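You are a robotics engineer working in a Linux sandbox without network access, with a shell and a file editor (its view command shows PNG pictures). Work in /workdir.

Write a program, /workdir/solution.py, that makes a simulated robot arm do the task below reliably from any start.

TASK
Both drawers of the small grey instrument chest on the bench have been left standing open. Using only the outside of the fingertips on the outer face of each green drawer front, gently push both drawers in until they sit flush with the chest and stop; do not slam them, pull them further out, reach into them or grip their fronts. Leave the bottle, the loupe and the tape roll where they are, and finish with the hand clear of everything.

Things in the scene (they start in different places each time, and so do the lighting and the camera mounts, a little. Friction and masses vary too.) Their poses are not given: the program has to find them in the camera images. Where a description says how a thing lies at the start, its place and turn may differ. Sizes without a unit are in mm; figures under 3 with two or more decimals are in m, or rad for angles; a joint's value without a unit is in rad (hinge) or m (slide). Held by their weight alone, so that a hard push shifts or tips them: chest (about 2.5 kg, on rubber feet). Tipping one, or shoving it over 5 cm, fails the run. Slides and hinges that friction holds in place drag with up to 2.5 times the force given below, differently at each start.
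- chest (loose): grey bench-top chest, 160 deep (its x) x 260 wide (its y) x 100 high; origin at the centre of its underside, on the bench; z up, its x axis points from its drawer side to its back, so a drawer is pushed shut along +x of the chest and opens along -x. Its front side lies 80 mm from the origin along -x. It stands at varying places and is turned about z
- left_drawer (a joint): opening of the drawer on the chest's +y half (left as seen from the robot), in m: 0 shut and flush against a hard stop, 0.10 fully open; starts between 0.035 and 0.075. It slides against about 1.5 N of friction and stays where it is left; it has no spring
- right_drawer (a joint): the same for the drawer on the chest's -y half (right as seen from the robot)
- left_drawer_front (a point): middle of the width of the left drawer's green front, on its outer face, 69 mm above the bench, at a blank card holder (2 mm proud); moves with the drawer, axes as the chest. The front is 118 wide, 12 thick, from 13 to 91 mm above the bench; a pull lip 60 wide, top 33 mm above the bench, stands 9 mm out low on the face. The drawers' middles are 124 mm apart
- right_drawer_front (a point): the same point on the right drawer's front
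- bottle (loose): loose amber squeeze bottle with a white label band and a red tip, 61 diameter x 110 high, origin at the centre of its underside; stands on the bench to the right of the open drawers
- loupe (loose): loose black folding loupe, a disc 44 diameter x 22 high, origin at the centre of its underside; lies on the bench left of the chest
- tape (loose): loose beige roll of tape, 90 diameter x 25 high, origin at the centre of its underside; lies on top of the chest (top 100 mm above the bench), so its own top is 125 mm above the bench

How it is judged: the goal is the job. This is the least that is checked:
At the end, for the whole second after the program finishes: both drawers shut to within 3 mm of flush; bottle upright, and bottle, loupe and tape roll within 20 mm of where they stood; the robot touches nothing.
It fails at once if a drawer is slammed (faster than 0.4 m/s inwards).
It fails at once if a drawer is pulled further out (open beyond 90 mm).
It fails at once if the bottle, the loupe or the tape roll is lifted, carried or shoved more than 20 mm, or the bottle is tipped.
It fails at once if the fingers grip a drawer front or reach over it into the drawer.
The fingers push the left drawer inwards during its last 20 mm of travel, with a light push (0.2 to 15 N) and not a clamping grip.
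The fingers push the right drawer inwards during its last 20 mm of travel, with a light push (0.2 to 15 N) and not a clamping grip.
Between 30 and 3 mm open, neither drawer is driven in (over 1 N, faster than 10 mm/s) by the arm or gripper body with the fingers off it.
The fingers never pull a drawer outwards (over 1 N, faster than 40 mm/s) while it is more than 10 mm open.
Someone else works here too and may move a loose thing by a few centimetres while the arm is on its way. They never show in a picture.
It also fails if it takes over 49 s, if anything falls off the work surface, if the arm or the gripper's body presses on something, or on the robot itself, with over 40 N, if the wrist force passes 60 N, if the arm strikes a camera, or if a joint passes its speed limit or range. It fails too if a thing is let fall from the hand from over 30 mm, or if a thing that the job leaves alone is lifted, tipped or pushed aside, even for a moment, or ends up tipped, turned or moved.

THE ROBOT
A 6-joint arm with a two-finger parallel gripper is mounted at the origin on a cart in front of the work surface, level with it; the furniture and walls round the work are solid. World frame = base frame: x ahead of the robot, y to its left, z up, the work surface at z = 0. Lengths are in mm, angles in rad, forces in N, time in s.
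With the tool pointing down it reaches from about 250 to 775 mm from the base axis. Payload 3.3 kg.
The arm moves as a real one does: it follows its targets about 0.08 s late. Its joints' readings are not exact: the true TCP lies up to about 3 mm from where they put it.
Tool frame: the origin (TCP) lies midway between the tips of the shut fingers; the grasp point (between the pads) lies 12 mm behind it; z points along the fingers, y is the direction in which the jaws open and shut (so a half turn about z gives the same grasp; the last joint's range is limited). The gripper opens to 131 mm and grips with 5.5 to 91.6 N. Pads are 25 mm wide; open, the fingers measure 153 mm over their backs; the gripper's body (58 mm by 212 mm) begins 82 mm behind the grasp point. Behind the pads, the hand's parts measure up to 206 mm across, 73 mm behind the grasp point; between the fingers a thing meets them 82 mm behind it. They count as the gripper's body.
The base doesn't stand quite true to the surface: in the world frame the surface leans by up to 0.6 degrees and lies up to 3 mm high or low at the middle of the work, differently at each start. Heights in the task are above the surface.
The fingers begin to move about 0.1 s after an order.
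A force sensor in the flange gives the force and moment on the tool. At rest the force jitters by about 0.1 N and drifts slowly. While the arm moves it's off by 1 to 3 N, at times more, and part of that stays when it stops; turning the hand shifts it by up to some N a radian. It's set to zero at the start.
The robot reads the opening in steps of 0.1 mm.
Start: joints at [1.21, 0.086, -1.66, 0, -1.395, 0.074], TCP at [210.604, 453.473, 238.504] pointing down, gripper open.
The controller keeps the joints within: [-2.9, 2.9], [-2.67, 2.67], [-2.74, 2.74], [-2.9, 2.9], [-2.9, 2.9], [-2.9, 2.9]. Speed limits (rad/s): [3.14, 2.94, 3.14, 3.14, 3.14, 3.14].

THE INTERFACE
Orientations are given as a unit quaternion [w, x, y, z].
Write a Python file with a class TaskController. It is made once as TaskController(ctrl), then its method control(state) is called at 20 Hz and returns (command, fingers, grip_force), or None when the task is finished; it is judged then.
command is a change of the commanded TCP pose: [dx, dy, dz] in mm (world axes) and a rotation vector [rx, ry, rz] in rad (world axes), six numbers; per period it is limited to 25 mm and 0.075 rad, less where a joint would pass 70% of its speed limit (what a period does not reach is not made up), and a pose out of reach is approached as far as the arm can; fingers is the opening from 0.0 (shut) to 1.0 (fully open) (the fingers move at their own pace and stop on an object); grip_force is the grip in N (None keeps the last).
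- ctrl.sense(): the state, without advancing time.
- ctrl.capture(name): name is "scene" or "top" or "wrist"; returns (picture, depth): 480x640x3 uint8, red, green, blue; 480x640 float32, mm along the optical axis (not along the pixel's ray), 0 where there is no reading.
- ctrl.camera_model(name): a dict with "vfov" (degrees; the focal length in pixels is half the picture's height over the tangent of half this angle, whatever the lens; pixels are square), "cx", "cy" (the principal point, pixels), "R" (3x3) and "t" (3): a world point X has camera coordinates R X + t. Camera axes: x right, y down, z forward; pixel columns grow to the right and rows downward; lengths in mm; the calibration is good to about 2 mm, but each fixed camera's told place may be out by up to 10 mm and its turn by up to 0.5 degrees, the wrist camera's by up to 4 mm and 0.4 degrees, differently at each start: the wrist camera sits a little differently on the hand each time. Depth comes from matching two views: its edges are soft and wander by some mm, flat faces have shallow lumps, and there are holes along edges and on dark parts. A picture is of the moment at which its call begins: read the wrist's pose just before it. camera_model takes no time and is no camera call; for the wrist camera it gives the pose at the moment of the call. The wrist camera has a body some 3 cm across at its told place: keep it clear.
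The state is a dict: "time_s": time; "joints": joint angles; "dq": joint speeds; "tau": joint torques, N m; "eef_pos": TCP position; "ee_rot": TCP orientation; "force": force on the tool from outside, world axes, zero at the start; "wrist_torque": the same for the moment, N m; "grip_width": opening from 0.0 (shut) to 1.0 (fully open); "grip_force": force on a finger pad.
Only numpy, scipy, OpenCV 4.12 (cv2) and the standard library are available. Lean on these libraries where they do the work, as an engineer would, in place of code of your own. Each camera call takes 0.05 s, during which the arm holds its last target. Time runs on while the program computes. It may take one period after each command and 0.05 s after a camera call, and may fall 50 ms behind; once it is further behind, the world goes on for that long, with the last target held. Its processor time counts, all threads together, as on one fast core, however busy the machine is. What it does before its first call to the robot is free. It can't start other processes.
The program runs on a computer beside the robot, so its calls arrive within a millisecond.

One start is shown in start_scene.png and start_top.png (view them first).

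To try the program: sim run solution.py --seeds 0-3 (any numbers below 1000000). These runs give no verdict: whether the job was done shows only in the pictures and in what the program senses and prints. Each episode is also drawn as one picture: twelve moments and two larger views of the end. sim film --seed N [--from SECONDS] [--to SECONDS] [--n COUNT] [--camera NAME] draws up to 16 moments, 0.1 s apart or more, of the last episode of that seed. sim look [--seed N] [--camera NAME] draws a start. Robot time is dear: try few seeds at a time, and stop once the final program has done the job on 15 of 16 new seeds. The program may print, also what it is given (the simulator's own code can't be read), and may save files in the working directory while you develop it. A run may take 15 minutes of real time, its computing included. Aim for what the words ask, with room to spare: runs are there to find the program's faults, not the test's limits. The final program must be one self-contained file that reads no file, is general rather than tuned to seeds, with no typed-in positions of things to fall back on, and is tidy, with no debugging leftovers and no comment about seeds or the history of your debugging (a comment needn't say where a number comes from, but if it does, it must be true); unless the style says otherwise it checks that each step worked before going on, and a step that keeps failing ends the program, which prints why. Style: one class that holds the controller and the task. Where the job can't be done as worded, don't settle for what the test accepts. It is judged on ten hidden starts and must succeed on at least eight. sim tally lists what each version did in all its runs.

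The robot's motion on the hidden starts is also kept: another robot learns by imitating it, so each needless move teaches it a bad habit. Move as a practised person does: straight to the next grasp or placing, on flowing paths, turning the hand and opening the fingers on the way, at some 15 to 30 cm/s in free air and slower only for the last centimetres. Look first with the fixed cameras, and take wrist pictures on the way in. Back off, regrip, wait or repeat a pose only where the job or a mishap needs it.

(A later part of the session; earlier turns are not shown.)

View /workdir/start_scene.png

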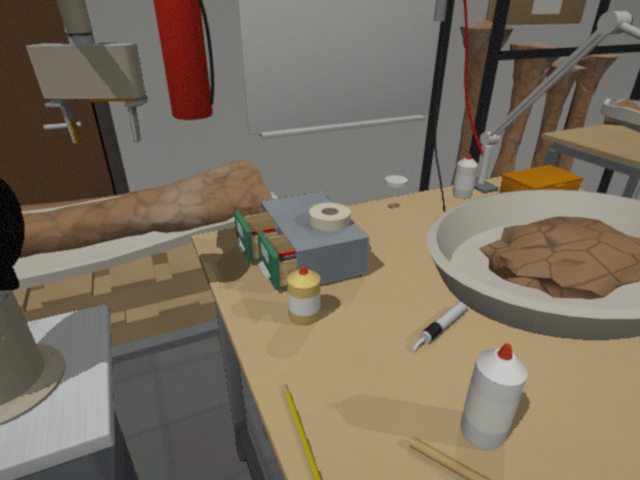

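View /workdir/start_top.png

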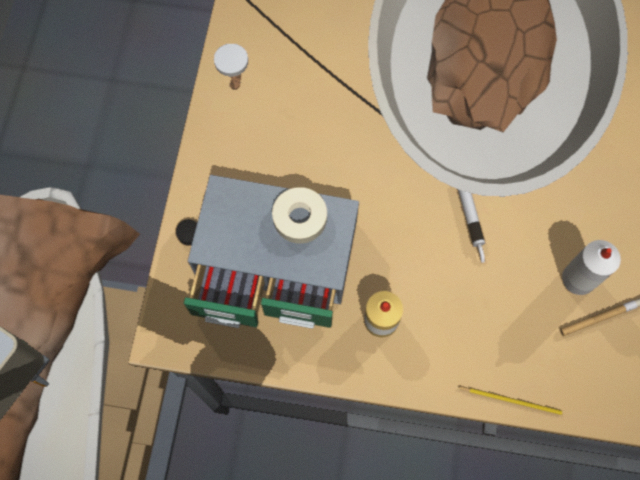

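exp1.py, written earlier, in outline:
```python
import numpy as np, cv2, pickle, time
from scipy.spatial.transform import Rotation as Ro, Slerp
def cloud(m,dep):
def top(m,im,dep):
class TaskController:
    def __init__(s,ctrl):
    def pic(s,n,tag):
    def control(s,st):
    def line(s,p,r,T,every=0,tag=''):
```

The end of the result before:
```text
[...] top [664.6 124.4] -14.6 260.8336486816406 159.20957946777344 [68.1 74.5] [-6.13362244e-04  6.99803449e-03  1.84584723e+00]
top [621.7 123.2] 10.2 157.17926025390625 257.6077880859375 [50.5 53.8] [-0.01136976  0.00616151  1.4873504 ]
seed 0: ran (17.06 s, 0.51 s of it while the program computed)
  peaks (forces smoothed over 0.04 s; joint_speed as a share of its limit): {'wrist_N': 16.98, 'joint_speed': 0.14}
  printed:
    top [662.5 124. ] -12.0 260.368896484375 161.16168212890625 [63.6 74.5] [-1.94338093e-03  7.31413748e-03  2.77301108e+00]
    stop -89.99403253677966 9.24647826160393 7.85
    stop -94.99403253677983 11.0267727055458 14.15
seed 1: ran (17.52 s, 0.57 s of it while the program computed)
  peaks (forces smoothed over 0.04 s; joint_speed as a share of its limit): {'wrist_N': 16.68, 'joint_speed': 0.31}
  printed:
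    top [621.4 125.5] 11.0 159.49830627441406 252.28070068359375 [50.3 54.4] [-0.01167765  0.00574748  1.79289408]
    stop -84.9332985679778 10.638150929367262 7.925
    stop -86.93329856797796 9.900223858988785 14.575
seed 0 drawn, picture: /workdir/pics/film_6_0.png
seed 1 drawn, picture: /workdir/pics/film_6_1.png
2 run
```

View /workdir/pics/film_6_0.png

```bash
cd /workdir; cat > show2.py <<'E'
import pickle,glob,cv2,numpy as np,sys
import exp1
for j,f in enumerate(sorted(glob.glob('data/e_*'))):
    log,pics=pickle.load(open(f,'rb'))
    T=[];D=[]
    for n,tag,st,m,im,d in pics:
        a=im[...,::-1].copy();cv2.putText(a,'%s %.2f'%(tag,st['time_s']),(10,30),0,1,(0,0,255),2);T.append(cv2.resize(a,(480,360)))
        P=exp1.cloud(m,d);z=np.clip((P[...,2]+20)/170,0,1); c=cv2.applyColorMap((z*255).astype('uint8'),cv2.COLORMAP_TURBO); c[d==0]=0;D.append(cv2.resize(c,(480,360)))
    for nm,X in(('w',T),('d',D)):
        X=X[1:]
        while len(X)%4:X.append(X[0]*0)
        cv2.imwrite(f'{nm}{j}.png',np.vstack([np.hstack(X[i:i+4]) for i in range(0,len(X),4)]))
    if j==0:
      C,R,o=exp1.top(*pics[0][3:])
      for st,p in log:
        print('%.2f'%st['time_s'],((p-C)@R).round(1),((st['eef_pos']-C)@R).round(2),(st['force']@R).round(2),st['joints'].round(2),round(st['grip_width'],3))
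E
python3 show2.py
```

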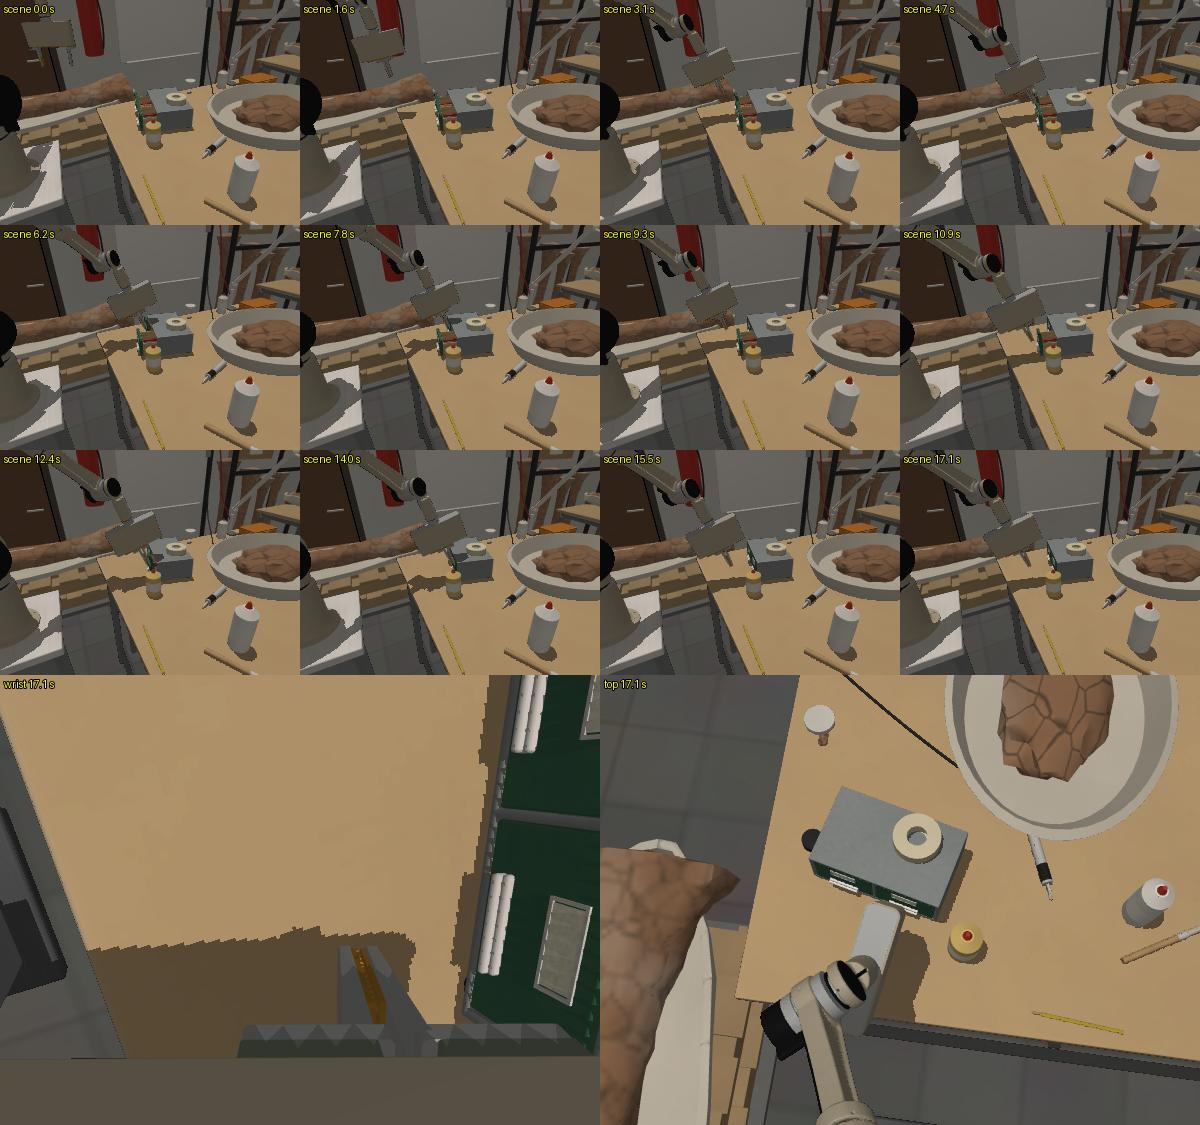

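```text
top [621.4 125.5] 11.0 159.49830627441406 252.28070068359375 [50.3 54.4] [-0.01167765  0.00574748  1.79289408]
0.00 [-340.8  400.3  238.1] [-340.75  400.27  238.07] [0. 0. 0.] [ 1.21  0.09 -1.66  0.   -1.4   0.07] 1.0
0.57 [-340.4  399.6  237.9] [-340.75  400.27  238.07] [ 0.03 -0.11  0.18] [ 1.21  0.09 -1.66  0.   -1.4   0.07] 1.0
0.62 [-339.5  397.5  237.3] [-340.75  400.27  238.16] [ 0.54  0.68 -0.19] [ 1.21  0.09 -1.66  0.   -1.4   0.07] 1.0
0.68 [-338.   394.2  236.3] [-340.83  399.53  238.17] [-0.76  1.25 -0.04] [ 1.21  0.08 -1.66 -0.   -1.4   0.07] 0.961
0.72 [-335.9  389.6  235.1] [-339.8   397.24  237.59] [-0.74  1.22 -1.18] [ 1.21  0.08 -1.67 -0.   -1.39  0.06] 0.889
0.78 [-333.4  384.   233.4] [-337.71  393.2   236.33] [-0.01  1.85 -1.08] [ 1.2   0.07 -1.68 -0.01 -1.39  0.05] 0.807
0.82 [-330.3  377.3  231.5] [-335.11  387.57  234.63] [-0.29  1.09 -0.17] [ 1.2   0.07 -1.69 -0.01 -1.38  0.03] 0.719
0.88 [-326.9  369.6  229.4] [-332.24  380.86  232.71] [-0.46  0.95  0.15] [ 1.19  0.06 -1.71 -0.02 -1.37  0.01] 0.631
0.93 [-323.   361.1  227. ] [-329.    373.45  230.63] [-0.95  1.32 -0.75] [ 1.18  0.04 -1.73 -0.03 -1.36 -0.01] 0.543
1.02 [-318.8  351.8  224.3] [-323.85  360.01  227.28] [-1.16  0.06  0.24] [ 1.17  0.02 -1.76 -0.04 -1.35 -0.04] 0.364
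1.07 [-314.3  341.8  221.5] [-320.94  355.26  225.93] [-1.32  3.21  1.28] [ 1.16  0.01 -1.77 -0.05 -1.34 -0.06] 0.275
1.12 [-309.4  331.1  218.4] [-316.39  347.55  223.58] [-0.39  2.18  0.25] [ 1.15  0.   -1.79 -0.06 -1.33 -0.09] 0.185
1.18 [-304.3  319.8  215.2] [-311.53  337.09  220.46] [-1.38  1.39 -1.26] [ 1.14 -0.01 -1.81 -0.07 -1.32 -0.12] 0.096
1.23 [-299.   308.1  211.9] [-306.68  325.54  217.09] [-0.8   1.26  0.39] [ 1.12 -0.03 -1.84 -0.08 -1.3  -0.15] 0.034
1.27 [-293.5  296.   208.5] [-301.64  313.71  213.7 ] [0.75 1.84 1.24] [ 1.1  -0.05 -1.86 -0.09 -1.29 -0.19] 0.012
1.32 [-287.9  283.6  204.9] [-296.29  301.65  210.34] [0.73 1.16 1.02] [ 1.09 -0.07 -1.89 -0.11 -1.27 -0.22] 0.004
1.38 [-282.2  270.9  201.3] [-290.7   289.36  206.94] [1.35 1.82 1.1 ] [ 1.07 -0.08 -1.92 -0.12 -1.25 -0.26] 0.004
1.43 [-276.4  258.1  197.7] [-284.96  276.78  203.44] [ 2.86  1.53 -0.42] [ 1.05 -0.1  -1.95 -0.13 -1.23 -0.3 ] 0.004
1.52 [-270.5  245.1  194. ] [-277.39  256.24  197.89] [-0.61  0.45  0.63] [ 1.01 -0.13 -1.99 -0.15 -1.2  -0.36] 0.004
1.57 [-264.7  232.2  190.4] [-273.18  249.56  196.01] [-0.62  4.39 -0.  ] [ 1.   -0.14 -2.   -0.15 -1.19 -0.39] 0.004
1.62 [-258.9  219.4  186.7] [-266.96  239.48  193.12] [0.06 3.89 0.07] [ 0.98 -0.16 -2.02 -0.16 -1.17 -0.43] 0.004
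1.68 [-253.1  206.7  183.1] [-261.06  226.53  189.34] [-0.83  2.61  0.95] [ 0.95 -0.17 -2.05 -0.17 -1.14 -0.48] 0.004
1.73 [-247.5  194.3  179.6] [-255.69  213.06  185.34] [-0.9   0.94  0.25] [ 0.93 -0.19 -2.08 -0.18 -1.12 -0.52] 0.004
1.77 [-242.   182.2  176.2] [-250.35  200.11  181.58] [-0.65  1.78  0.26] [ 0.9  -0.21 -2.1  -0.19 -1.1  -0.57] 0.004
1.82 [-236.7  170.4  172.8] [-244.9   187.71  178.11] [1.2  1.97 2.22] [ 0.87 -0.22 -2.12 -0.19 -1.07 -0.62] 0.004
1.88 [-231.6  159.2  169.6] [-239.47  175.82  174.85] [0.97 2.05 2.4 ] [ 0.84 -0.23 -2.14 -0.2  -1.05 -0.67] 0.004
1.93 [-226.8  148.5  166.6] [-234.24  164.35  171.68] [1.58 0.83 1.19] [ 0.81 -0.24 -2.16 -0.2  -1.02 -0.72] 0.004
2.02 [-222.2  138.5  163.8] [-227.93  147.19  166.73] [-1.    1.42 -0.1 ] [ 0.77 -0.26 -2.19 -0.2  -0.99 -0.78] 0.004
2.08 [-218.   129.2  161.1] [-224.21  141.44  165.44] [0.78 3.   1.  ] [ 0.75 -0.26 -2.2  -0.2  -0.98 -0.82] 0.004
2.12 [-214.1  120.6  158.7] [-219.28  133.72  163.62] [0.52 3.79 1.32] [ 0.73 -0.27 -2.21 -0.2  -0.96 -0.86] 0.004
2.17 [-210.7  113.   156.5] [-215.07  124.57  161.22] [2.82 2.54 0.5 ] [ 0.7  -0.28 -2.22 -0.2  -0.94 -0.9 ] 0.004
2.23 [-207.6  106.3  154.6] [-211.69  115.83  158.71] [2.89 1.58 0.42] [ 0.68 -0.28 -2.23 -0.2  -0.92 -0.94] 0.004
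2.27 [-205.1  100.6  153. ] [-208.82  108.37  156.42] [1.82 1.09 1.44] [ 0.66 -0.28 -2.24 -0.2  -0.9  -0.97] 0.004
2.33 [-203.    96.1  151.7] [-206.2   102.14  154.58] [0.94 0.98 0.94] [ 0.64 -0.29 -2.25 -0.19 -0.89 -1.  ] 0.004
2.38 [-201.5   92.8  150.8] [-203.94   97.03  153.15] [0.86 1.47 1.23] [ 0.62 -0.29 -2.25 -0.19 -0.87 -1.03] 0.004
2.42 [-200.6   90.7  150.2] [-202.19   93.08  152.04] [0.55 0.55 0.7 ] [ 0.61 -0.29 -2.26 -0.19 -0.86 -1.05] 0.004
2.52 [-200.3   90.   150. ] [-200.6    89.52  150.92] [0.29 1.58 0.7 ] [ 0.6  -0.29 -2.26 -0.18 -0.86 -1.07] 0.004
2.58 [-200.1   89.8  149.4] [-200.22   89.53  150.93] [0.48 1.97 0.75] [ 0.59 -0.29 -2.26 -0.18 -0.85 -1.07] 0.004
2.62 [-199.7   89.2  147.6] [-199.65   89.79  151.06] [0.32 2.18 1.08] [ 0.59 -0.29 -2.26 -0.18 -0.85 -1.07] 0.004
2.67 [-199.    88.3  144.9] [-198.82   89.93  150.89] [0.48 1.78 1.86] [ 0.59 -0.29 -2.26 -0.18 -0.85 -1.08] 0.004
2.73 [-198.1   87.1  141.3] [-197.8    89.62  149.59] [0.18 1.26 1.89] [ 0.59 -0.29 -2.26 -0.18 -0.84 -1.08] 0.004
2.77 [-197.    85.6  136.9] [-196.85   88.73  146.6 ] [-0.11  1.98  2.69] [ 0.59 -0.28 -2.27 -0.18 -0.83 -1.08] 0.004
2.83 [-195.8   84.   131.9] [-196.04   87.3   142.02] [0.37 1.61 2.09] [ 0.58 -0.27 -2.27 -0.18 -0.82 -1.08] 0.004
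2.88 [-194.4   82.1  126.3] [-195.22   85.48  136.39] [0.4  2.51 1.19] [ 0.57 -0.26 -2.28 -0.18 -0.81 -1.09] 0.004
2.92 [-192.9   80.1  120.4] [-194.26   83.46  130.2 ] [-0.22  1.64  1.48] [ 0.57 -0.25 -2.28 -0.18 -0.79 -1.09] 0.004
2.98 [-191.4   78.1  114.3] [-193.12   81.32  123.84] [-0.66  1.88  0.72] [ 0.56 -0.24 -2.29 -0.18 -0.77 -1.1 ] 0.004
3.08 [-189.9   76.   108. ] [-192.18   77.58  113.18] [-0.58  1.2   0.16] [ 0.55 -0.22 -2.3  -0.18 -0.75 -1.1 ] 0.004
3.12 [-188.3   73.9  101.7] [-190.72   76.5   109.85] [-0.07  1.43  2.2 ] [ 0.54 -0.21 -2.3  -0.18 -0.74 -1.11] 0.004
3.17 [-186.8   71.9   95.6] [-188.17   75.24  105.56] [0.88 1.4  1.84] [ 0.54 -0.2  -2.3  -0.18 -0.72 -1.11] 0.004
3.23 [-185.3   69.9   89.7] [-186.35   73.36   99.83] [1.75 1.79 0.58] [ 0.53 -0.19 -2.31 -0.18 -0.7  -1.12] 0.004
3.27 [-183.9   68.    84.1] [-185.19   71.22   93.42] [1.29 1.74 0.25] [ 0.52 -0.18 -2.31 -0.18 -0.68 -1.12] 0.004
3.33 [-182.7   66.4   79.1] [-184.23   69.14   87.16] [0.27 2.01 0.24] [ 0.52 -0.16 -2.31 -0.18 -0.67 -1.13] 0.004
3.38 [-181.6   64.9   74.7] [-183.25   67.29   81.49] [0.23 1.3  0.13] [ 0.51 -0.15 -2.32 -0.18 -0.65 -1.13] 0.004
3.42 [-180.7   63.7   71.1] [-182.3    65.7    76.55] [1.6  1.82 0.7 ] [ 0.51 -0.14 -2.32 -0.18 -0.64 -1.13] 0.004
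3.48 [-180.    62.8   68.4] [-181.41   64.38   72.43] [1.14 1.49 0.49] [ 0.5  -0.13 -2.32 -0.18 -0.62 -1.14] 0.004
3.52 [-179.6   62.2   66.6] [-180.7    63.34   69.19] [-0.05  1.82  0.05] [ 0.5  -0.12 -2.32 -0.18 -0.61 -1.14] 0.004
3.62 [-179.4   62.    66. ] [-180.18   62.31   66.  ] [ 0.69  1.27 -0.01] [ 0.49 -0.11 -2.32 -0.18 -0.61 -1.14] 0.004
3.67 [-179.4   62.    66. ] [-179.85   62.33   66.  ] [0.39 1.39 0.79] [ 0.49 -0.11 -2.32 -0.18 -0.61 -1.14] 0.004
3.73 [-179.4   62.    66. ] [-179.61   62.43   66.07] [0.96 1.73 0.6 ] [ 0.49 -0.11 -2.32 -0.18 -0.6  -1.14] 0.004
3.77 [-179.4   62.    66. ] [-179.58   62.45   66.08] [0.6  1.65 0.77] [ 0.49 -0.11 -2.32 -0.18 -0.6  -1.14] 0.004
3.83 [-179.4   62.    66. ] [-179.55   62.41   66.1 ] [0.57 1.75 0.38] [ 0.49 -0.11 -2.32 -0.18 -0.6  -1.14] 0.004
3.88 [-176.9   62.    66. ] [-179.48   62.33   66.14] [0.5  2.39 0.88] [ 0.49 -0.11 -2.32 -0.18 -0.6  -1.14] 0.004
3.92 [-174.4   62.    66. ] [-179.4    61.97   65.57] [-0.48  1.64  0.54] [ 0.49 -0.11 -2.32 -0.18 -0.6  -1.14] 0.004
3.98 [-171.9   62.    66. ] [-178.17   61.49   64.99] [-1.02  1.78 -0.19] [ 0.49 -0.11 -2.32 -0.18 -0.6  -1.14] 0.004
4.03 [-169.4   62.    66. ] [-175.45   61.34   64.98] [-1.15  1.83  0.22] [ 0.49 -0.1  -2.31 -0.18 -0.6  -1.15] 0.004
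4.08 [-166.9   62.    66. ] [-171.99   61.36   65.34] [0.37 2.11 0.35] [ 0.49 -0.09 -2.3  -0.18 -0.6  -1.15] 0.004
4.12 [-164.4   62.    66. ] [-168.59   61.4    65.75] [0.31 1.13 0.87] [ 0.48 -0.08 -2.3  -0.18 -0.6  -1.15] 0.004
4.17 [-161.9   62.    66. ] [-165.62   61.53   65.93] [0.58 1.45 1.02] [ 0.48 -0.07 -2.29 -0.18 -0.6  -1.16] 0.004
4.22 [-159.4   62.    66. ] [-162.99   61.69   65.97] [0.5  1.16 0.22] [ 0.48 -0.07 -2.28 -0.17 -0.6  -1.16] 0.004
4.28 [-156.9   62.    66. ] [-160.45   61.78   66.01] [0.74 1.59 0.73] [ 0.48 -0.06 -2.28 -0.17 -0.6  -1.16] 0.004
4.33 [-154.4   62.    66. ] [-157.96   61.82   66.01] [0.21 1.52 0.74] [ 0.48 -0.05 -2.27 -0.17 -0.6  -1.16] 0.004
4.38 [-151.9   62.    66. ] [-155.4    61.89   66.1 ] [0.52 1.45 1.32] [ 0.47 -0.05 -2.26 -0.17 -0.6  -1.17] 0.004
4.42 [-149.4   62.    66. ] [-152.83   61.93   66.2 ] [0.08 0.65 1.26] [ 0.47 -0.04 -2.26 -0.17 -0.6  -1.17] 0.004
4.47 [-146.9   62.    66. ] [-150.27   62.     66.27] [0.24 1.37 1.02] [ 0.47 -0.04 -2.25 -0.17 -0.6  -1.17] 0.004
4.58 [-144.4   62.    66. ] [-146.29   62.1    66.28] [1.18 1.53 1.15] [ 0.47 -0.02 -2.24 -0.17 -0.6  -1.17] 0.004
4.62 [-141.9   62.    66. ] [-145.05   62.05   66.22] [0.35 1.2  0.92] [ 0.47 -0.02 -2.24 -0.16 -0.6  -1.18] 0.004
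4.67 [-139.4   62.    66. ] [-143.13   62.03   66.27] [-0.06  0.88  0.46] [ 0.46 -0.02 -2.23 -0.16 -0.6  -1.18] 0.004
4.72 [-136.9   62.    66. ] [-140.61   62.07   66.43] [0.4  1.36 1.07] [ 0.46 -0.01 -2.23 -0.16 -0.6  -1.18] 0.004
4.78 [-134.4   62.    66. ] [-137.8    62.15   66.57] [0.48 1.42 1.28] [ 0.46 -0.   -2.22 -0.16 -0.6  -1.18] 0.004
4.83 [-131.9   62.    66. ] [-135.02   62.21   66.63] [0.71 1.88 0.68] [ 0.46  0.   -2.21 -0.16 -0.59 -1.19] 0.004
4.88 [-129.4   62.    66. ] [-132.56   62.23   66.5 ] [-0.76  1.15  3.57] [ 0.46  0.01 -2.21 -0.16 -0.59 -1.19] 0.004
4.92 [-126.9   62.    66. ] [-130.23   62.18   66.32] [-2.88  1.44  3.05] [ 0.46  0.02 -2.2  -0.16 -0.59 -1.19] 0.004
4.97 [-124.4   62.    66. ] [-127.75   62.16   66.3 ] [-3.18  0.74  3.74] [ 0.45  0.02 -2.19 -0.16 -0.59 -1.19] 0.004
5.03 [-121.9   62.    66. ] [-125.24   62.13   66.31] [-2.92  0.67  3.11] [ 0.45  0.03 -2.19 -0.16 -0.59 -1.2 ] 0.004
5.08 [-119.4   62.    66. ] [-122.71   62.12   66.32] [-3.2   0.89  2.66] [ 0.45  0.03 -2.18 -0.16 -0.59 -1.2 ] 0.004
5.12 [-116.9   62.    66. ] [-120.18   62.08   66.32] [-2.49  0.03  3.22] [ 0.45  0.04 -2.17 -0.15 -0.59 -1.2 ] 0.004
5.17 [-114.4   62.    66. ] [-117.65   62.06   66.31] [-3.1  -0.33  2.74] [ 0.45  0.05 -2.17 -0.15 -0.59 -1.2 ] 0.004
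5.22 [-111.9   62.    66. ] [-115.1    62.05   66.31] [-2.49  0.12  2.33] [ 0.45  0.05 -2.16 -0.15 -0.59 -1.2 ] 0.004
5.28 [-111.4   62.    66. ] [-112.62   62.03   66.32] [-1.72 -1.06  1.87] [ 0.44  0.06 -2.15 -0.15 -0.59 -1.21] 0.004
5.33 [-110.9   62.    66. ] [-110.96   62.03   66.27] [-2.28 -0.64  2.58] [ 0.44  0.06 -2.15 -0.15 -0.59 -1.21] 0.004
5.38 [-110.4   62.    66. ] [-110.26   62.06   66.21] [-2.39 -0.56  2.08] [ 0.44  0.06 -2.15 -0.15 -0.59 -1.21] 0.004
5.42 [-109.9   62.    66. ] [-110.01   62.08   66.22] [-2.59 -0.84  2.11] [ 0.44  0.07 -2.15 -0.15 -0.59 -1.21] 0.004
5.47 [-109.4   62.    66. ] [-109.79   62.11   66.28] [-2.91 -1.03  1.46] [ 0.44  0.07 -2.15 -0.15 -0.59 -1.21] 0.004
5.53 [-108.9   62.    66. ] [-109.45   62.13   66.34] [-2.55 -1.43  1.08] [ 0.44  0.07 -2.15 -0.15 -0.59 -1.21] 0.004
5.58 [-108.4   62.    66. ] [-109.01   62.16   66.35] [-2.59 -1.38  0.53] [ 0.44  0.07 -2.14 -0.15 -0.6  -1.21] 0.004
5.62 [-107.9   62.    66. ] [-108.47   62.18   66.38] [-3.02 -1.05  0.34] [ 0.44  0.07 -2.14 -0.15 -0.6  -1.21] 0.004
5.67 [-107.4   62.    66. ] [-107.89   62.23   66.38] [-2.6  -0.91  0.15] [ 0.44  0.07 -2.14 -0.15 -0.6  -1.21] 0.004
5.72 [-106.9   62.    66. ] [-107.3    62.28   66.41] [-2.85 -1.02 -0.05] [ 0.44  0.07 -2.14 -0.15 -0.6  -1.21] 0.004
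5.78 [-106.4   62.    66. ] [-106.72   62.3    66.41] [-2.86 -0.9   0.01] [ 0.44  0.07 -2.14 -0.15 -0.59 -1.21] 0.004
5.83 [-105.9   62.    66. ] [-106.16   62.34   66.44] [-2.77 -1.5  -0.06] [ 0.44  0.07 -2.14 -0.15 -0.6  -1.21] 0.004
5.88 [-105.4   62.    66. ] [-105.69   62.33   66.46] [-2.98 -0.99 -0.05] [ 0.44  0.07 -2.14 -0.15 -0.6  -1.21] 0.004
5.92 [-104.9   62.    66. ] [-105.28   62.31   66.43] [-3.01 -0.39 -0.33] [ 0.44  0.08 -2.13 -0.15 -0.6  -1.21] 0.004
5.97 [-104.4   62.    66. ] [-104.81   62.29   66.45] [-3.35 -0.54 -0.16] [ 0.44  0.08 -2.13 -0.15 -0.6  -1.21] 0.004
6.03 [-103.9   62.    66. ] [-104.33   62.3    66.44] [-2.92 -0.69 -0.35] [ 0.44  0.08 -2.13 -0.15 -0.6  -1.21] 0.004
6.08 [-103.4   62.    66. ] [-103.87   62.27   66.44] [-2.65 -0.82  0.32] [ 0.44  0.08 -2.13 -0.15 -0.6  -1.21] 0.004
6.12 [-102.9   62.    66. ] [-103.36   62.27   66.45] [-2.56 -0.37 -0.23] [ 0.44  0.08 -2.13 -0.15 -0.6  -1.22] 0.004
6.17 [-102.4   62.    66. ] [-102.89   62.26   66.44] [-3.04 -0.43 -0.15] [ 0.44  0.08 -2.13 -0.15 -0.6  -1.22] 0.004
6.22 [-101.9   62.    66. ] [-102.41   62.25   66.43] [-2.74 -0.02 -0.06] [ 0.44  0.08 -2.13 -0.15 -0.6  -1.22] 0.004
6.28 [-101.4   62.    66. ] [-101.9    62.24   66.45] [-2.96 -0.3   0.07] [ 0.44  0.08 -2.13 -0.15 -0.6  -1.22] 0.004
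6.33 [-100.9   62.    66. ] [-101.41   62.24   66.44] [-2.96 -0.24 -0.43] [ 0.44  0.09 -2.12 -0.15 -0.6  -1.22] 0.004
6.38 [-100.4   62.    66. ] [-100.91   62.21   66.44] [-3.18 -0.02 -0.31] [ 0.44  0.09 -2.12 -0.15 -0.6  -1.22] 0.004
6.42 [-99.9  62.   66. ] [-100.43   62.21   66.44] [-2.43 -0.04  0.04] [ 0.44  0.09 -2.12 -0.15 -0.6  -1.22] 0.004
6.47 [-99.4  62.   66. ] [-99.93  62.19  66.43] [-2.3  -0.46 -0.41] [ 0.44  0.09 -2.12 -0.15 -0.6  -1.22] 0.004
6.53 [-98.9  62.   66. ] [-99.45  62.18  66.42] [-2.35 -0.85 -0.24] [ 0.44  0.09 -2.12 -0.15 -0.6  -1.22] 0.004
6.58 [-98.4  62.   66. ] [-98.94  62.18  66.43] [-2.74 -0.07 -0.03] [ 0.44  0.09 -2.12 -0.15 -0.6  -1.22] 0.004
6.62 [-97.9  62.   66. ] [-98.45  62.19  66.43] [-2.18 -0.24 -0.17] [ 0.44  0.09 -2.12 -0.15 -0.6  -1.22] 0.004
6.67 [-97.4  62.   66. ] [-97.95  62.18  66.43] [-2.57 -0.64 -0.26] [ 0.44  0.09 -2.11 -0.15 -0.6  -1.22] 0.004
6.72 [-96.9  62.   66. ] [-97.47  62.16  66.41] [-2.66 -0.89  0.18] [ 0.44  0.1  -2.11 -0.15 -0.6  -1.22] 0.004
6.78 [-96.4  62.   66. ] [-96.95  62.15  66.43] [-2.61 -0.51 -0.27] [ 0.44  0.1  -2.11 -0.15 -0.6  -1.22] 0.004
6.83 [-95.9  62.   66. ] [-96.45  62.15  66.43] [-2.57 -0.4  -0.28] [ 0.44  0.1  -2.11 -0.15 -0.6  -1.22] 0.004
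6.88 [-95.4  62.   66. ] [-95.98  62.15  66.41] [-2.29 -0.43 -0.26] [ 0.44  0.1  -2.11 -0.15 -0.6  -1.22] 0.004
6.92 [-94.9  62.   66. ] [-95.47  62.14  66.42] [-2.59 -0.39 -0.34] [ 0.43  0.1  -2.11 -0.14 -0.6  -1.22] 0.004
6.97 [-94.4  62.   66. ] [-94.98  62.13  66.41] [-2.65 -0.53 -0.12] [ 0.43  0.1  -2.11 -0.14 -0.6  -1.22] 0.004
7.03 [-93.9  62.   66. ] [-94.47  62.12  66.42] [-2.54 -0.8  -0.06] [ 0.43  0.1  -2.11 -0.14 -0.6  -1.22] 0.004
7.08 [-93.4  62.   66. ] [-93.98  62.13  66.4 ] [-2.48 -0.97  0.09] [ 0.43  0.1  -2.1  -0.14 -0.6  -1.22] 0.004
7.12 [-92.9  62.   66. ] [-93.48  62.12  66.41] [-2.68 -0.79  0.16] [ 0.43  0.1  -2.1  -0.14 -0.6  -1.22] 0.004
7.17 [-92.4  62.   66. ] [-92.96  62.12  66.42] [-2.78 -0.87 -0.48] [ 0.43  0.11 -2.1  -0.14 -0.6  -1.22] 0.004
7.22 [-91.9  62.   66. ] [-92.47  62.11  66.41] [-2.73 -1.44 -0.57] [ 0.43  0.11 -2.1  -0.14 -0.6  -1.22] 0.004
7.28 [-91.4  62.   66. ] [-91.98  62.13  66.41] [-2.67 -1.47 -0.51] [ 0.43  0.11 -2.1  -0.14 -0.6  -1.23] 0.004
< truncated lines 131-168 >
...6] [ 0.49 -0.1  -2.31 -0.18 -0.6  -1.14] 0.004
9.38 [-179.4   62.    66. ] [-177.63   62.41   66.79] [-0.71  0.65  0.65] [ 0.49 -0.11 -2.32 -0.18 -0.6  -1.14] 0.004
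9.43 [-179.4   61.1   66. ] [-178.77   62.43   67.04] [-0.1   1.97  0.59] [ 0.49 -0.11 -2.32 -0.18 -0.6  -1.14] 0.004
9.47 [-179.4   58.5   66. ] [-178.88   62.35   67.2 ] [0.9  2.18 1.16] [ 0.49 -0.12 -2.32 -0.18 -0.6  -1.14] 0.004
9.53 [-179.4   54.5   66. ] [-178.71   61.07   67.18] [0.45 2.99 0.99] [ 0.49 -0.12 -2.32 -0.18 -0.6  -1.15] 0.004
9.57 [-179.4   49.1   66. ] [-178.63   57.98   66.93] [1.26 3.68 1.87] [ 0.48 -0.12 -2.32 -0.17 -0.6  -1.17] 0.004
9.62 [-179.4   42.6   66. ] [-178.78   53.35   66.63] [0.35 2.01 1.58] [ 0.47 -0.12 -2.32 -0.16 -0.6  -1.18] 0.004
9.68 [-179.4   35.2   66. ] [-179.09   47.31   66.34] [1.22 2.32 0.25] [ 0.45 -0.12 -2.33 -0.15 -0.6  -1.21] 0.004
9.72 [-179.4   27.1   66. ] [-179.34   40.15   66.21] [0.92 1.43 0.48] [ 0.43 -0.12 -2.33 -0.14 -0.6  -1.24] 0.004
9.78 [-179.4   18.4   66. ] [-179.58   32.16   66.13] [-0.01  1.74  1.64] [ 0.41 -0.12 -2.33 -0.13 -0.6  -1.27] 0.004
9.82 [-179.4    9.3   66. ] [-179.75   23.6    66.12] [1.5  2.16 1.55] [ 0.38 -0.13 -2.33 -0.11 -0.6  -1.3 ] 0.004
9.93 [-179.4    0.    66. ] [-180.03    9.92   66.02] [0.43 2.68 0.77] [ 0.34 -0.13 -2.33 -0.09 -0.6  -1.35] 0.004
9.97 [-179.4   -9.3   66. ] [-180.39    3.91   65.68] [0.51 3.47 0.63] [ 0.33 -0.13 -2.33 -0.08 -0.6  -1.38] 0.004
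10.03 [-179.4  -18.4   66. ] [-181.21   -4.05   64.93] [1.15 2.07 0.89] [ 0.3  -0.13 -2.33 -0.07 -0.6  -1.42] 0.004
10.07 [-179.4  -27.1   66. ] [-182.24  -12.95   64.1 ] [1.22 1.49 0.6 ] [ 0.28 -0.13 -2.33 -0.05 -0.6  -1.46] 0.004
10.12 [-179.4  -35.2   66. ] [-182.72  -21.87   63.87] [0.88 1.15 1.12] [ 0.25 -0.13 -2.33 -0.03 -0.6  -1.5 ] 0.004
10.18 [-179.4  -42.6   66. ] [-182.36  -30.39   64.45] [0.75 1.99 1.24] [ 0.22 -0.13 -2.32 -0.02 -0.6  -1.53] 0.004
10.22 [-179.4  -49.1   66. ] [-181.56  -38.22   65.43] [0.78 0.95 1.48] [ 0.2  -0.13 -2.32 -0.   -0.6  -1.56] 0.004
10.28 [-179.4  -54.5   66. ] [-180.79  -45.2    66.2 ] [ 1.03 -0.17  1.66] [ 0.18 -0.13 -2.32  0.01 -0.6  -1.59] 0.004
10.32 [-179.4  -58.5   66. ] [-180.55  -51.15   66.48] [ 1.2  -0.11  1.58] [ 0.16 -0.13 -2.31  0.02 -0.6  -1.62] 0.004
10.38 [-179.4  -61.1   66. ] [-180.57  -55.86   66.48] [0.98 0.7  1.05] [ 0.15 -0.12 -2.31  0.03 -0.6  -1.64] 0.004
10.47 [-179.4  -62.    66. ] [-180.53  -60.5    66.31] [0.97 1.33 0.76] [ 0.14 -0.12 -2.31  0.03 -0.61 -1.65] 0.004
10.53 [-179.4  -62.    66. ] [-180.35  -61.05   66.3 ] [0.44 1.6  0.85] [ 0.13 -0.12 -2.31  0.04 -0.61 -1.66] 0.004
10.57 [-179.4  -62.    66. ] [-180.1   -61.19   66.35] [0.57 1.87 0.7 ] [ 0.13 -0.12 -2.31  0.04 -0.61 -1.66] 0.004
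10.62 [-179.4  -62.    66. ] [-179.88  -61.13   66.38] [0.96 1.74 0.48] [ 0.13 -0.12 -2.31  0.04 -0.61 -1.66] 0.004
10.68 [-179.4  -62.    66. ] [-179.71  -61.1    66.41] [0.54 1.8  0.77] [ 0.13 -0.12 -2.31  0.04 -0.61 -1.66] 0.004
10.72 [-176.9  -62.    66. ] [-179.49  -61.05   66.42] [-0.06  1.66  0.41] [ 0.13 -0.12 -2.31  0.04 -0.61 -1.66] 0.004
10.78 [-174.4  -62.    66. ] [-178.35  -61.1    66.48] [-0.55  2.16  0.77] [ 0.13 -0.12 -2.3   0.04 -0.61 -1.66] 0.004
10.82 [-171.9  -62.    66. ] [-176.14  -61.23   66.56] [-0.17  2.58  1.08] [ 0.13 -0.11 -2.3   0.04 -0.61 -1.66] 0.004
10.88 [-169.4  -62.    66. ] [-173.49  -61.39   66.52] [0.26 1.69 1.09] [ 0.13 -0.1  -2.29  0.04 -0.61 -1.66] 0.004
10.93 [-166.9  -62.    66. ] [-170.88  -61.55   66.36] [0.65 1.4  0.82] [ 0.13 -0.09 -2.28  0.04 -0.61 -1.66] 0.004
10.97 [-164.4  -62.    66. ] [-168.52  -61.69   66.08] [0.8  1.43 1.55] [ 0.13 -0.09 -2.28  0.04 -0.61 -1.66] 0.004
11.03 [-161.9  -62.    66. ] [-166.32  -61.8    65.79] [0.03 1.49 0.84] [ 0.13 -0.08 -2.27  0.04 -0.61 -1.66] 0.004
11.07 [-159.4  -62.    66. ] [-164.1   -61.96   65.61] [-0.49  1.73  1.36] [ 0.13 -0.07 -2.26  0.04 -0.61 -1.66] 0.004
11.12 [-156.9  -62.    66. ] [-161.49  -62.12   65.64] [0.44 1.56 0.34] [ 0.13 -0.06 -2.26  0.04 -0.61 -1.66] 0.004
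11.18 [-154.4  -62.    66. ] [-158.7   -62.31   65.81] [0.03 1.39 1.2 ] [ 0.13 -0.06 -2.25  0.04 -0.6  -1.66] 0.004
11.22 [-151.9  -62.    66. ] [-155.99  -62.47   65.98] [0.14 1.7  0.81] [ 0.13 -0.05 -2.24  0.04 -0.6  -1.66] 0.004
11.28 [-149.4  -62.    66. ] [-153.36  -62.65   66.08] [0.44 1.94 0.75] [ 0.13 -0.05 -2.24  0.04 -0.6  -1.65] 0.004
11.32 [-146.9  -62.    66. ] [-150.75  -62.79   66.17] [0.46 2.26 0.86] [ 0.13 -0.04 -2.23  0.04 -0.6  -1.65] 0.004
11.43 [-144.4  -62.    66. ] [-146.68  -62.92   66.17] [0.74 1.36 0.49] [ 0.13 -0.03 -2.22  0.04 -0.6  -1.65] 0.004
11.47 [-141.9  -62.    66. ] [-145.45  -62.68   66.07] [0.02 1.05 0.38] [ 0.13 -0.03 -2.22  0.04 -0.6  -1.65] 0.004
11.53 [-139.4  -62.    66. ] [-143.46  -62.48   66.17] [-0.05  0.91  0.33] [ 0.13 -0.02 -2.21  0.04 -0.6  -1.65] 0.004
11.57 [-136.9  -62.    66. ] [-140.83  -62.36   66.37] [-0.05  1.43  0.62] [ 0.14 -0.01 -2.21  0.04 -0.6  -1.65] 0.004
11.62 [-134.4  -62.    66. ] [-138.26  -62.3    66.34] [-2.6  -0.23  1.65] [ 0.14 -0.01 -2.2   0.04 -0.6  -1.65] 0.004
11.68 [-131.9  -62.    66. ] [-135.75  -62.32   66.21] [-3.18 -0.92  1.96] [ 0.14 -0.   -2.19  0.03 -0.6  -1.65] 0.004
11.72 [-129.4  -62.    66. ] [-133.15  -62.31   66.22] [-3.01 -1.44  2.4 ] [ 0.14  0.01 -2.19  0.03 -0.6  -1.65] 0.004
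11.78 [-126.9  -62.    66. ] [-130.6   -62.24   66.18] [-2.53 -0.94  1.65] [ 0.14  0.01 -2.18  0.03 -0.6  -1.65] 0.004
11.82 [-124.4  -62.    66. ] [-128.09  -62.19   66.14] [-2.48 -1.08  1.82] [ 0.14  0.02 -2.18  0.03 -0.6  -1.65] 0.004
11.88 [-121.9  -62.    66. ] [-125.57  -62.11   66.14] [-3.03 -1.2   1.78] [ 0.14  0.02 -2.17  0.03 -0.6  -1.65] 0.004
11.93 [-119.4  -62.    66. ] [-123.08  -62.06   66.1 ] [-2.34 -1.5   1.58] [ 0.14  0.03 -2.16  0.03 -0.6  -1.65] 0.004
11.97 [-116.9  -62.    66. ] [-120.54  -62.     66.11] [-2.68 -2.41  1.14] [ 0.14  0.04 -2.16  0.03 -0.6  -1.65] 0.004
12.03 [-114.4  -62.    66. ] [-117.97  -61.95   66.13] [-1.92 -1.99  0.48] [ 0.14  0.04 -2.15  0.03 -0.6  -1.65] 0.004
12.07 [-111.9  -62.    66. ] [-115.39  -61.92   66.16] [-2.04 -1.03 -0.48] [ 0.14  0.05 -2.14  0.03 -0.6  -1.65] 0.004
12.12 [-111.4  -62.    66. ] [-112.87  -61.89   66.18] [-1.28 -1.07 -0.41] [ 0.14  0.06 -2.14  0.03 -0.6  -1.65] 0.004
12.18 [-110.9  -62.    66. ] [-111.17  -61.86   66.17] [-1.86 -0.78  0.31] [ 0.14  0.06 -2.13  0.03 -0.6  -1.65] 0.004
12.22 [-110.4  -62.    66. ] [-110.44  -61.83   66.15] [-2.03 -0.78  0.98] [ 0.14  0.06 -2.13  0.03 -0.6  -1.65] 0.004
12.28 [-109.9  -62.    66. ] [-110.16  -61.82   66.18] [-2.29 -0.78  0.11] [ 0.14  0.06 -2.13  0.03 -0.6  -1.65] 0.004
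12.32 [-109.4  -62.    66. ] [-109.94  -61.79   66.23] [-2.24 -0.76 -0.32] [ 0.14  0.06 -2.13  0.03 -0.6  -1.65] 0.004
12.38 [-108.9  -62.    66. ] [-109.58  -61.75   66.31] [-2.69 -0.55 -0.85] [ 0.14  0.06 -2.13  0.03 -0.6  -1.65] 0.004
12.43 [-108.4  -62.    66. ] [-109.09  -61.72   66.37] [-2.66 -0.2  -0.51] [ 0.14  0.06 -2.13  0.03 -0.6  -1.65] 0.004
12.47 [-107.9  -62.    66. ] [-108.5   -61.69   66.42] [-2.61  0.1  -0.81] [ 0.14  0.07 -2.13  0.03 -0.6  -1.65] 0.004
12.53 [-107.4  -62.    66. ] [-107.91  -61.7    66.45] [-2.61  0.21 -0.51] [ 0.14  0.07 -2.13  0.03 -0.6  -1.65] 0.004
12.57 [-106.9  -62.    66. ] [-107.29  -61.68   66.49] [-2.29  0.42 -0.54] [ 0.14  0.07 -2.12  0.03 -0.6  -1.65] 0.004
12.62 [-106.4  -62.    66. ] [-106.73  -61.7    66.49] [-2.31  0.45 -0.83] [ 0.14  0.07 -2.12  0.03 -0.6  -1.65] 0.004
12.68 [-105.9  -62.    66. ] [-106.16  -61.69   66.5 ] [-2.24  0.65 -0.34] [ 0.14  0.07 -2.12  0.03 -0.6  -1.64] 0.004
12.72 [-105.4  -62.    66. ] [-105.63  -61.7    66.5 ] [-2.71  0.18 -0.8 ] [ 0.14  0.07 -2.12  0.03 -0.6  -1.64] 0.004
12.78 [-104.9  -62.    66. ] [-105.1  -61.7   66.5] [-2.68  0.45 -0.85] [ 0.14  0.07 -2.12  0.03 -0.6  -1.64] 0.004
12.82 [-104.4  -62.    66. ] [-104.56  -61.75   66.52] [-2.53  0.96 -1.16] [ 0.14  0.07 -2.12  0.03 -0.6  -1.64] 0.004
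12.88 [-103.9  -62.    66. ] [-104.02  -61.76   66.55] [-2.22  0.94 -1.41] [ 0.14  0.08 -2.12  0.03 -0.6  -1.64] 0.004
12.93 [-103.4  -62.    66. ] [-103.49  -61.76   66.55] [-2.04  0.57 -1.13] [ 0.14  0.08 -2.11  0.03 -0.6  -1.64] 0.004
12.97 [-102.9  -62.    66. ] [-102.96  -61.78   66.57] [-2.03  0.64 -1.25] [ 0.14  0.08 -2.11  0.03 -0.6  -1.64] 0.004
13.03 [-102.4  -62.    66. ] [-102.4   -61.79   66.61] [-2.67  0.88 -1.07] [ 0.14  0.08 -2.11  0.03 -0.6  -1.64] 0.004
13.07 [-101.9  -62.    66. ] [-101.87  -61.8    66.61] [-2.36  1.33 -1.17] [ 0.14  0.08 -2.11  0.03 -0.6  -1.64] 0.004
13.12 [-101.4  -62.    66. ] [-101.34  -61.8    66.63] [-1.8  1.2 -1. ] [ 0.14  0.08 -2.11  0.03 -0.6  -1.64] 0.004
13.18 [-100.9  -62.    66. ] [-100.98  -61.8    66.61] [-2.5   1.03 -0.76] [ 0.14  0.08 -2.11  0.03 -0.6  -1.64] 0.004
13.22 [-100.4  -62.    66. ] [-100.58  -61.81   66.59] [-2.31  0.8  -0.83] [ 0.14  0.08 -2.11  0.03 -0.6  -1.64] 0.004
13.28 [-99.9 -62.   66. ] [-100.1   -61.82   66.61] [-2.24  1.07 -0.88] [ 0.14  0.09 -2.11  0.03 -0.6  -1.64] 0.004
13.32 [-99.4 -62.   66. ] [-99.66 -61.82  66.58] [-1.96  1.13 -0.94] [ 0.14  0.09 -2.1   0.03 -0.6  -1.64] 0.004
13.38 [-98.9 -62.   66. ] [-99.19 -61.83  66.58] [-2.14  1.16 -0.48] [ 0.14  0.09 -2.1   0.03 -0.6  -1.64] 0.004
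13.43 [-98.4 -62.   66. ] [-98.72 -61.85  66.58] [-2.1   0.63 -0.82] [ 0.14  0.09 -2.1   0.03 -0.6  -1.64] 0.004
13.47 [-97.9 -62.   66. ] [-98.24 -61.85  66.57] [-2.54  0.79 -0.27] [ 0.14  0.09 -2.1   0.03 -0.6  -1.64] 0.004
13.53 [-97.4 -62.   66. ] [-97.78 -61.86  66.55] [-2.14  0.84 -0.65] [ 0.14  0.09 -2.1   0.03 -0.6  -1.64] 0.004
13.57 [-96.9 -62.   66. ] [-97.29 -61.87  66.55] [-2.44  0.67 -0.25] [ 0.14  0.09 -2.1   0.03 -0.6  -1.64] 0.004
13.62 [-96.4 -62.   66. ] [-96.8  -61.87  66.54] [-1.98  0.6  -0.32] [ 0.14  0.09 -2.1   0.03 -0.6  -1.64] 0.004
13.68 [-95.9 -62.   66. ] [-96.3  -61.88  66.55] [-2.29  0.42 -0.22] [ 0.14  0.09 -2.1   0.03 -0.6  -1.64] 0.004
13.72 [-95.4 -62.   66. ] [-95.83 -61.88  66.53] [-2.31  0.69 -0.59] [ 0.14  0.1  -2.09  0.03 -0.6  -1.64] 0.004
13.78 [-94.9 -62.   66. ] [-95.33 -61.9   66.53] [-2.    0.55 -0.56] [ 0.14  0.1  -2.09  0.03 -0.6  -1.64] 0.004
13.82 [-94.4 -62.   66. ] [-94.84 -61.9   66.53] [-1.92  0.45 -0.91] [ 0.14  0.1  -2.09  0.03 -0.6  -1.64] 0.004
13.88 [-93.9 -62.   66. ] [-94.35 -61.89  66.51] [-2.05  0.24 -0.15] [ 0.14  0.1  -2.09  0.03 -0.6  -1.64] 0.004
13.93 [-93.4 -62.   66. ] [-93.87 -61.9   66.51] [-2.37  0.57 -0.55] [ 0.14  0.1  -2.09  0.03 -0.6  -1.64] 0.004
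13.97 [-92.9 -62.   66. ] [-93.37 -61.89  66.5 ] [-2.11  0.15  0.02] [ 0.14  0.1  -2.09  0.03 -0.6  -1.64] 0.004
14.03 [-92.4 -62.   66. ] [-92.88 -61.91  66.49] [-2.24 -0.2  -0.35] [ 0.14  0.1  -2.09  0.03 -0.6  -1.64] 0.004
14.07 [-91.9 -62.   66. ] [-92.38 -61.91  66.49] [-2.21  0.23  0.14] [ 0.14  0.1  -2.08  0.03 -0.6  -1.64] 0.004
14.12 [-91.4 -62.   66. ] [-91.9  -61.91  66.48] [-2.13  0.02  0.05] [ 0.14  0.11 -2.08  0.03 -0.6  -1.64] 0.004
14.18 [-90.9 -62.   66. ] [-91.4  -61.92  66.49] [-2.05 -0.13  0.48] [ 0.14  0.11 -2.08  0.03 -0.6  -1.64] 0.004
14.22 [-90.4 -62.   66. ] [-90.9  -61.94  66.48] [-2.27 -0.23  0.47] [ 0.14  0.11 -2.08  0.03 -0.6  -1.64] 0.004
14.28 [-89.9 -62.   66. ] [-90.41 -61.93  66.47] [-2.41 -0.28  0.27] [ 0.14  0.11 -2.08  0.03 -0.6  -1.64] 0.004
14.32 [-89.4 -62.   66. ] [-89.91 -61.94  66.48] [-2.52 -0.34  0.26] [ 0.14  0.11 -2.08  0.03 -0.6  -1.64] 0.004
14.38 [-88.9 -62.   66. ] [-89.41 -61.93  66.48] [-2.72 -0.53  0.32] [ 0.14  0.11 -2.08  0.03 -0.6  -1.64] 0.004
14.43 [-88.4 -62.   66. ] [-88.92 -61.93  66.47] [-2.29 -0.82 -0.15] [ 0.14  0.11 -2.08  0.03 -0.61 -1.64] 0.004
14.47 [-87.9 -62.   66. ] [-88.42 -61.93  66.47] [-2.63 -0.34 -0.26] [ 0.14  0.11 -2.07  0.03 -0.61 -1.64] 0.004
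14.53 [-87.4 -62.   66. ] [-88.22 -61.95  66.35] [-6.24 -1.03  2.99] [ 0.14  0.11 -2.07  0.03 -0.61 -1.64] 0.004
14.57 [-86.9 -62.   66. ] [-88.12 -61.98  66.24] [-9.36 -0.61  6.8 ] [ 0.14  0.12 -2.07  0.03 -0.61 -1.64] 0.004
14.62 [-86.9 -62.   66. ] [-88.05 -62.    66.18] [-12.07  -0.62   9.72] [ 0.14  0.12 -2.07  0.03 -0.61 -1.64] 0.004
14.68 [-86.9 -62.   66. ] [-88.01 -62.    66.17] [-12.95  -0.64  10.43] [ 0.14  0.12 -2.07  0.03 -0.61 -1.64] 0.004
14.72 [-86.9 -62.   66. ] [-88.01 -62.    66.18] [-13.05  -0.59  10.5 ] [ 0.14  0.12 -2.07  0.03 -0.61 -1.64] 0.004
14.78 [-86.9 -62.   66. ] [-88.01 -62.    66.18] [-12.89  -0.61  10.33] [ 0.14  0.12 -2.07  0.03 -0.61 -1.64] 0.004
14.82 [-86.9 -62.   66. ] [-88.01 -62.02  66.19] [-13.04  -0.88  10.68] [ 0.14  0.12 -2.07  0.03 -0.61 -1.64] 0.004
14.88 [-86.9 -62.   66. ] [-88.02 -62.01  66.17] [-12.86  -0.64  10.42] [ 0.14  0.12 -2.07  0.03 -0.61 -1.64] 0.004
14.97 [-87.6 -62.   66. ] [-88.03 -62.01  66.15] [-12.88  -0.7   10.63] [ 0.14  0.12 -2.07  0.03 -0.61 -1.64] 0.004
15.03 [-89.5 -62.   66. ] [-88.01 -61.99  66.17] [-12.95  -0.79  10.47] [ 0.14  0.12 -2.07  0.03 -0.61 -1.64] 0.004
15.07 [-92.6 -62.   66. ] [-88.15 -62.    66.21] [-6.16 -0.49  6.52] [ 0.14  0.12 -2.07  0.03 -0.61 -1.64] 0.004
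15.12 [-96.6 -62.   66. ] [-89.55 -61.9   66.19] [1.35 0.95 1.17] [ 0.14  0.11 -2.07  0.03 -0.61 -1.64] 0.004
15.18 [-101.4  -62.    66. ] [-92.68 -61.76  66.04] [1.81 1.34 0.35] [ 0.14  0.11 -2.08  0.03 -0.61 -1.64] 0.004
15.22 [-106.9  -62.    66. ] [-97.5  -61.55  65.8 ] [ 1.42  1.47 -0.09] [ 0.14  0.1  -2.1   0.03 -0.61 -1.64] 0.004
15.32 [-113.  -62.   66.] [-107.54  -61.07   65.83] [ 0.49  1.21 -0.11] [ 0.14  0.07 -2.12  0.03 -0.6  -1.64] 0.004
15.38 [-119.5  -62.    66. ] [-110.79  -60.92   66.37] [2.63 0.36 0.61] [ 0.14  0.06 -2.13  0.03 -0.6  -1.65] 0.004
15.43 [-126.3  -62.    66. ] [-115.72  -60.62   66.63] [1.91 0.46 2.11] [ 0.14  0.05 -2.15  0.03 -0.6  -1.65] 0.004
15.47 [-133.2  -62.    66. ] [-122.47  -60.24   66.52] [1.05 1.02 1.45] [ 0.14  0.03 -2.16  0.03 -0.6  -1.65] 0.004
15.53 [-140.1  -62.    66. ] [-129.79  -60.03   66.4 ] [0.3  2.49 1.01] [ 0.14  0.01 -2.18  0.03 -0.6  -1.65] 0.004
15.57 [-146.9  -62.    66. ] [-136.95  -59.96   66.41] [-0.19  1.67  0.48] [ 0.14 -0.   -2.2   0.03 -0.6  -1.65] 0.004
15.62 [-153.4  -62.    66. ] [-143.73  -59.98   66.57] [-0.25  1.76  0.52] [ 0.14 -0.02 -2.22  0.03 -0.6  -1.65] 0.004
15.72 [-159.5  -62.    66. ] [-153.49  -60.06   67.15] [0.23 1.78 0.36] [ 0.14 -0.05 -2.24  0.03 -0.6  -1.65] 0.004
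15.78 [-165.  -62.   66.] [-156.43  -60.37   67.43] [ 1.95  1.75 -0.39] [ 0.14 -0.06 -2.25  0.04 -0.6  -1.66] 0.004
15.82 [-169.8  -62.    66. ] [-160.75  -60.73   67.31] [1.37 1.83 0.27] [ 0.14 -0.07 -2.26  0.04 -0.6  -1.66] 0.004
15.88 [-173.8  -62.    66. ] [-165.87  -61.03   67.  ] [0.15 1.11 0.64] [ 0.14 -0.08 -2.27  0.04 -0.6  -1.66] 0.004
15.93 [-176.8  -62.    66. ] [-170.6   -61.27   66.82] [0.71 1.72 0.79] [ 0.13 -0.1  -2.29  0.04 -0.6  -1.66] 0.004
15.97 [-178.8  -62.    66. ] [-174.53  -61.45   66.84] [-0.09  0.95  0.94] [ 0.13 -0.11 -2.3   0.04 -0.6  -1.66] 0.004
16.02 [-179.4  -62.    66. ] [-177.27  -61.58   66.95] [-0.52  1.65  1.02] [ 0.13 -0.12 -2.3   0.04 -0.6  -1.66] 0.004
```

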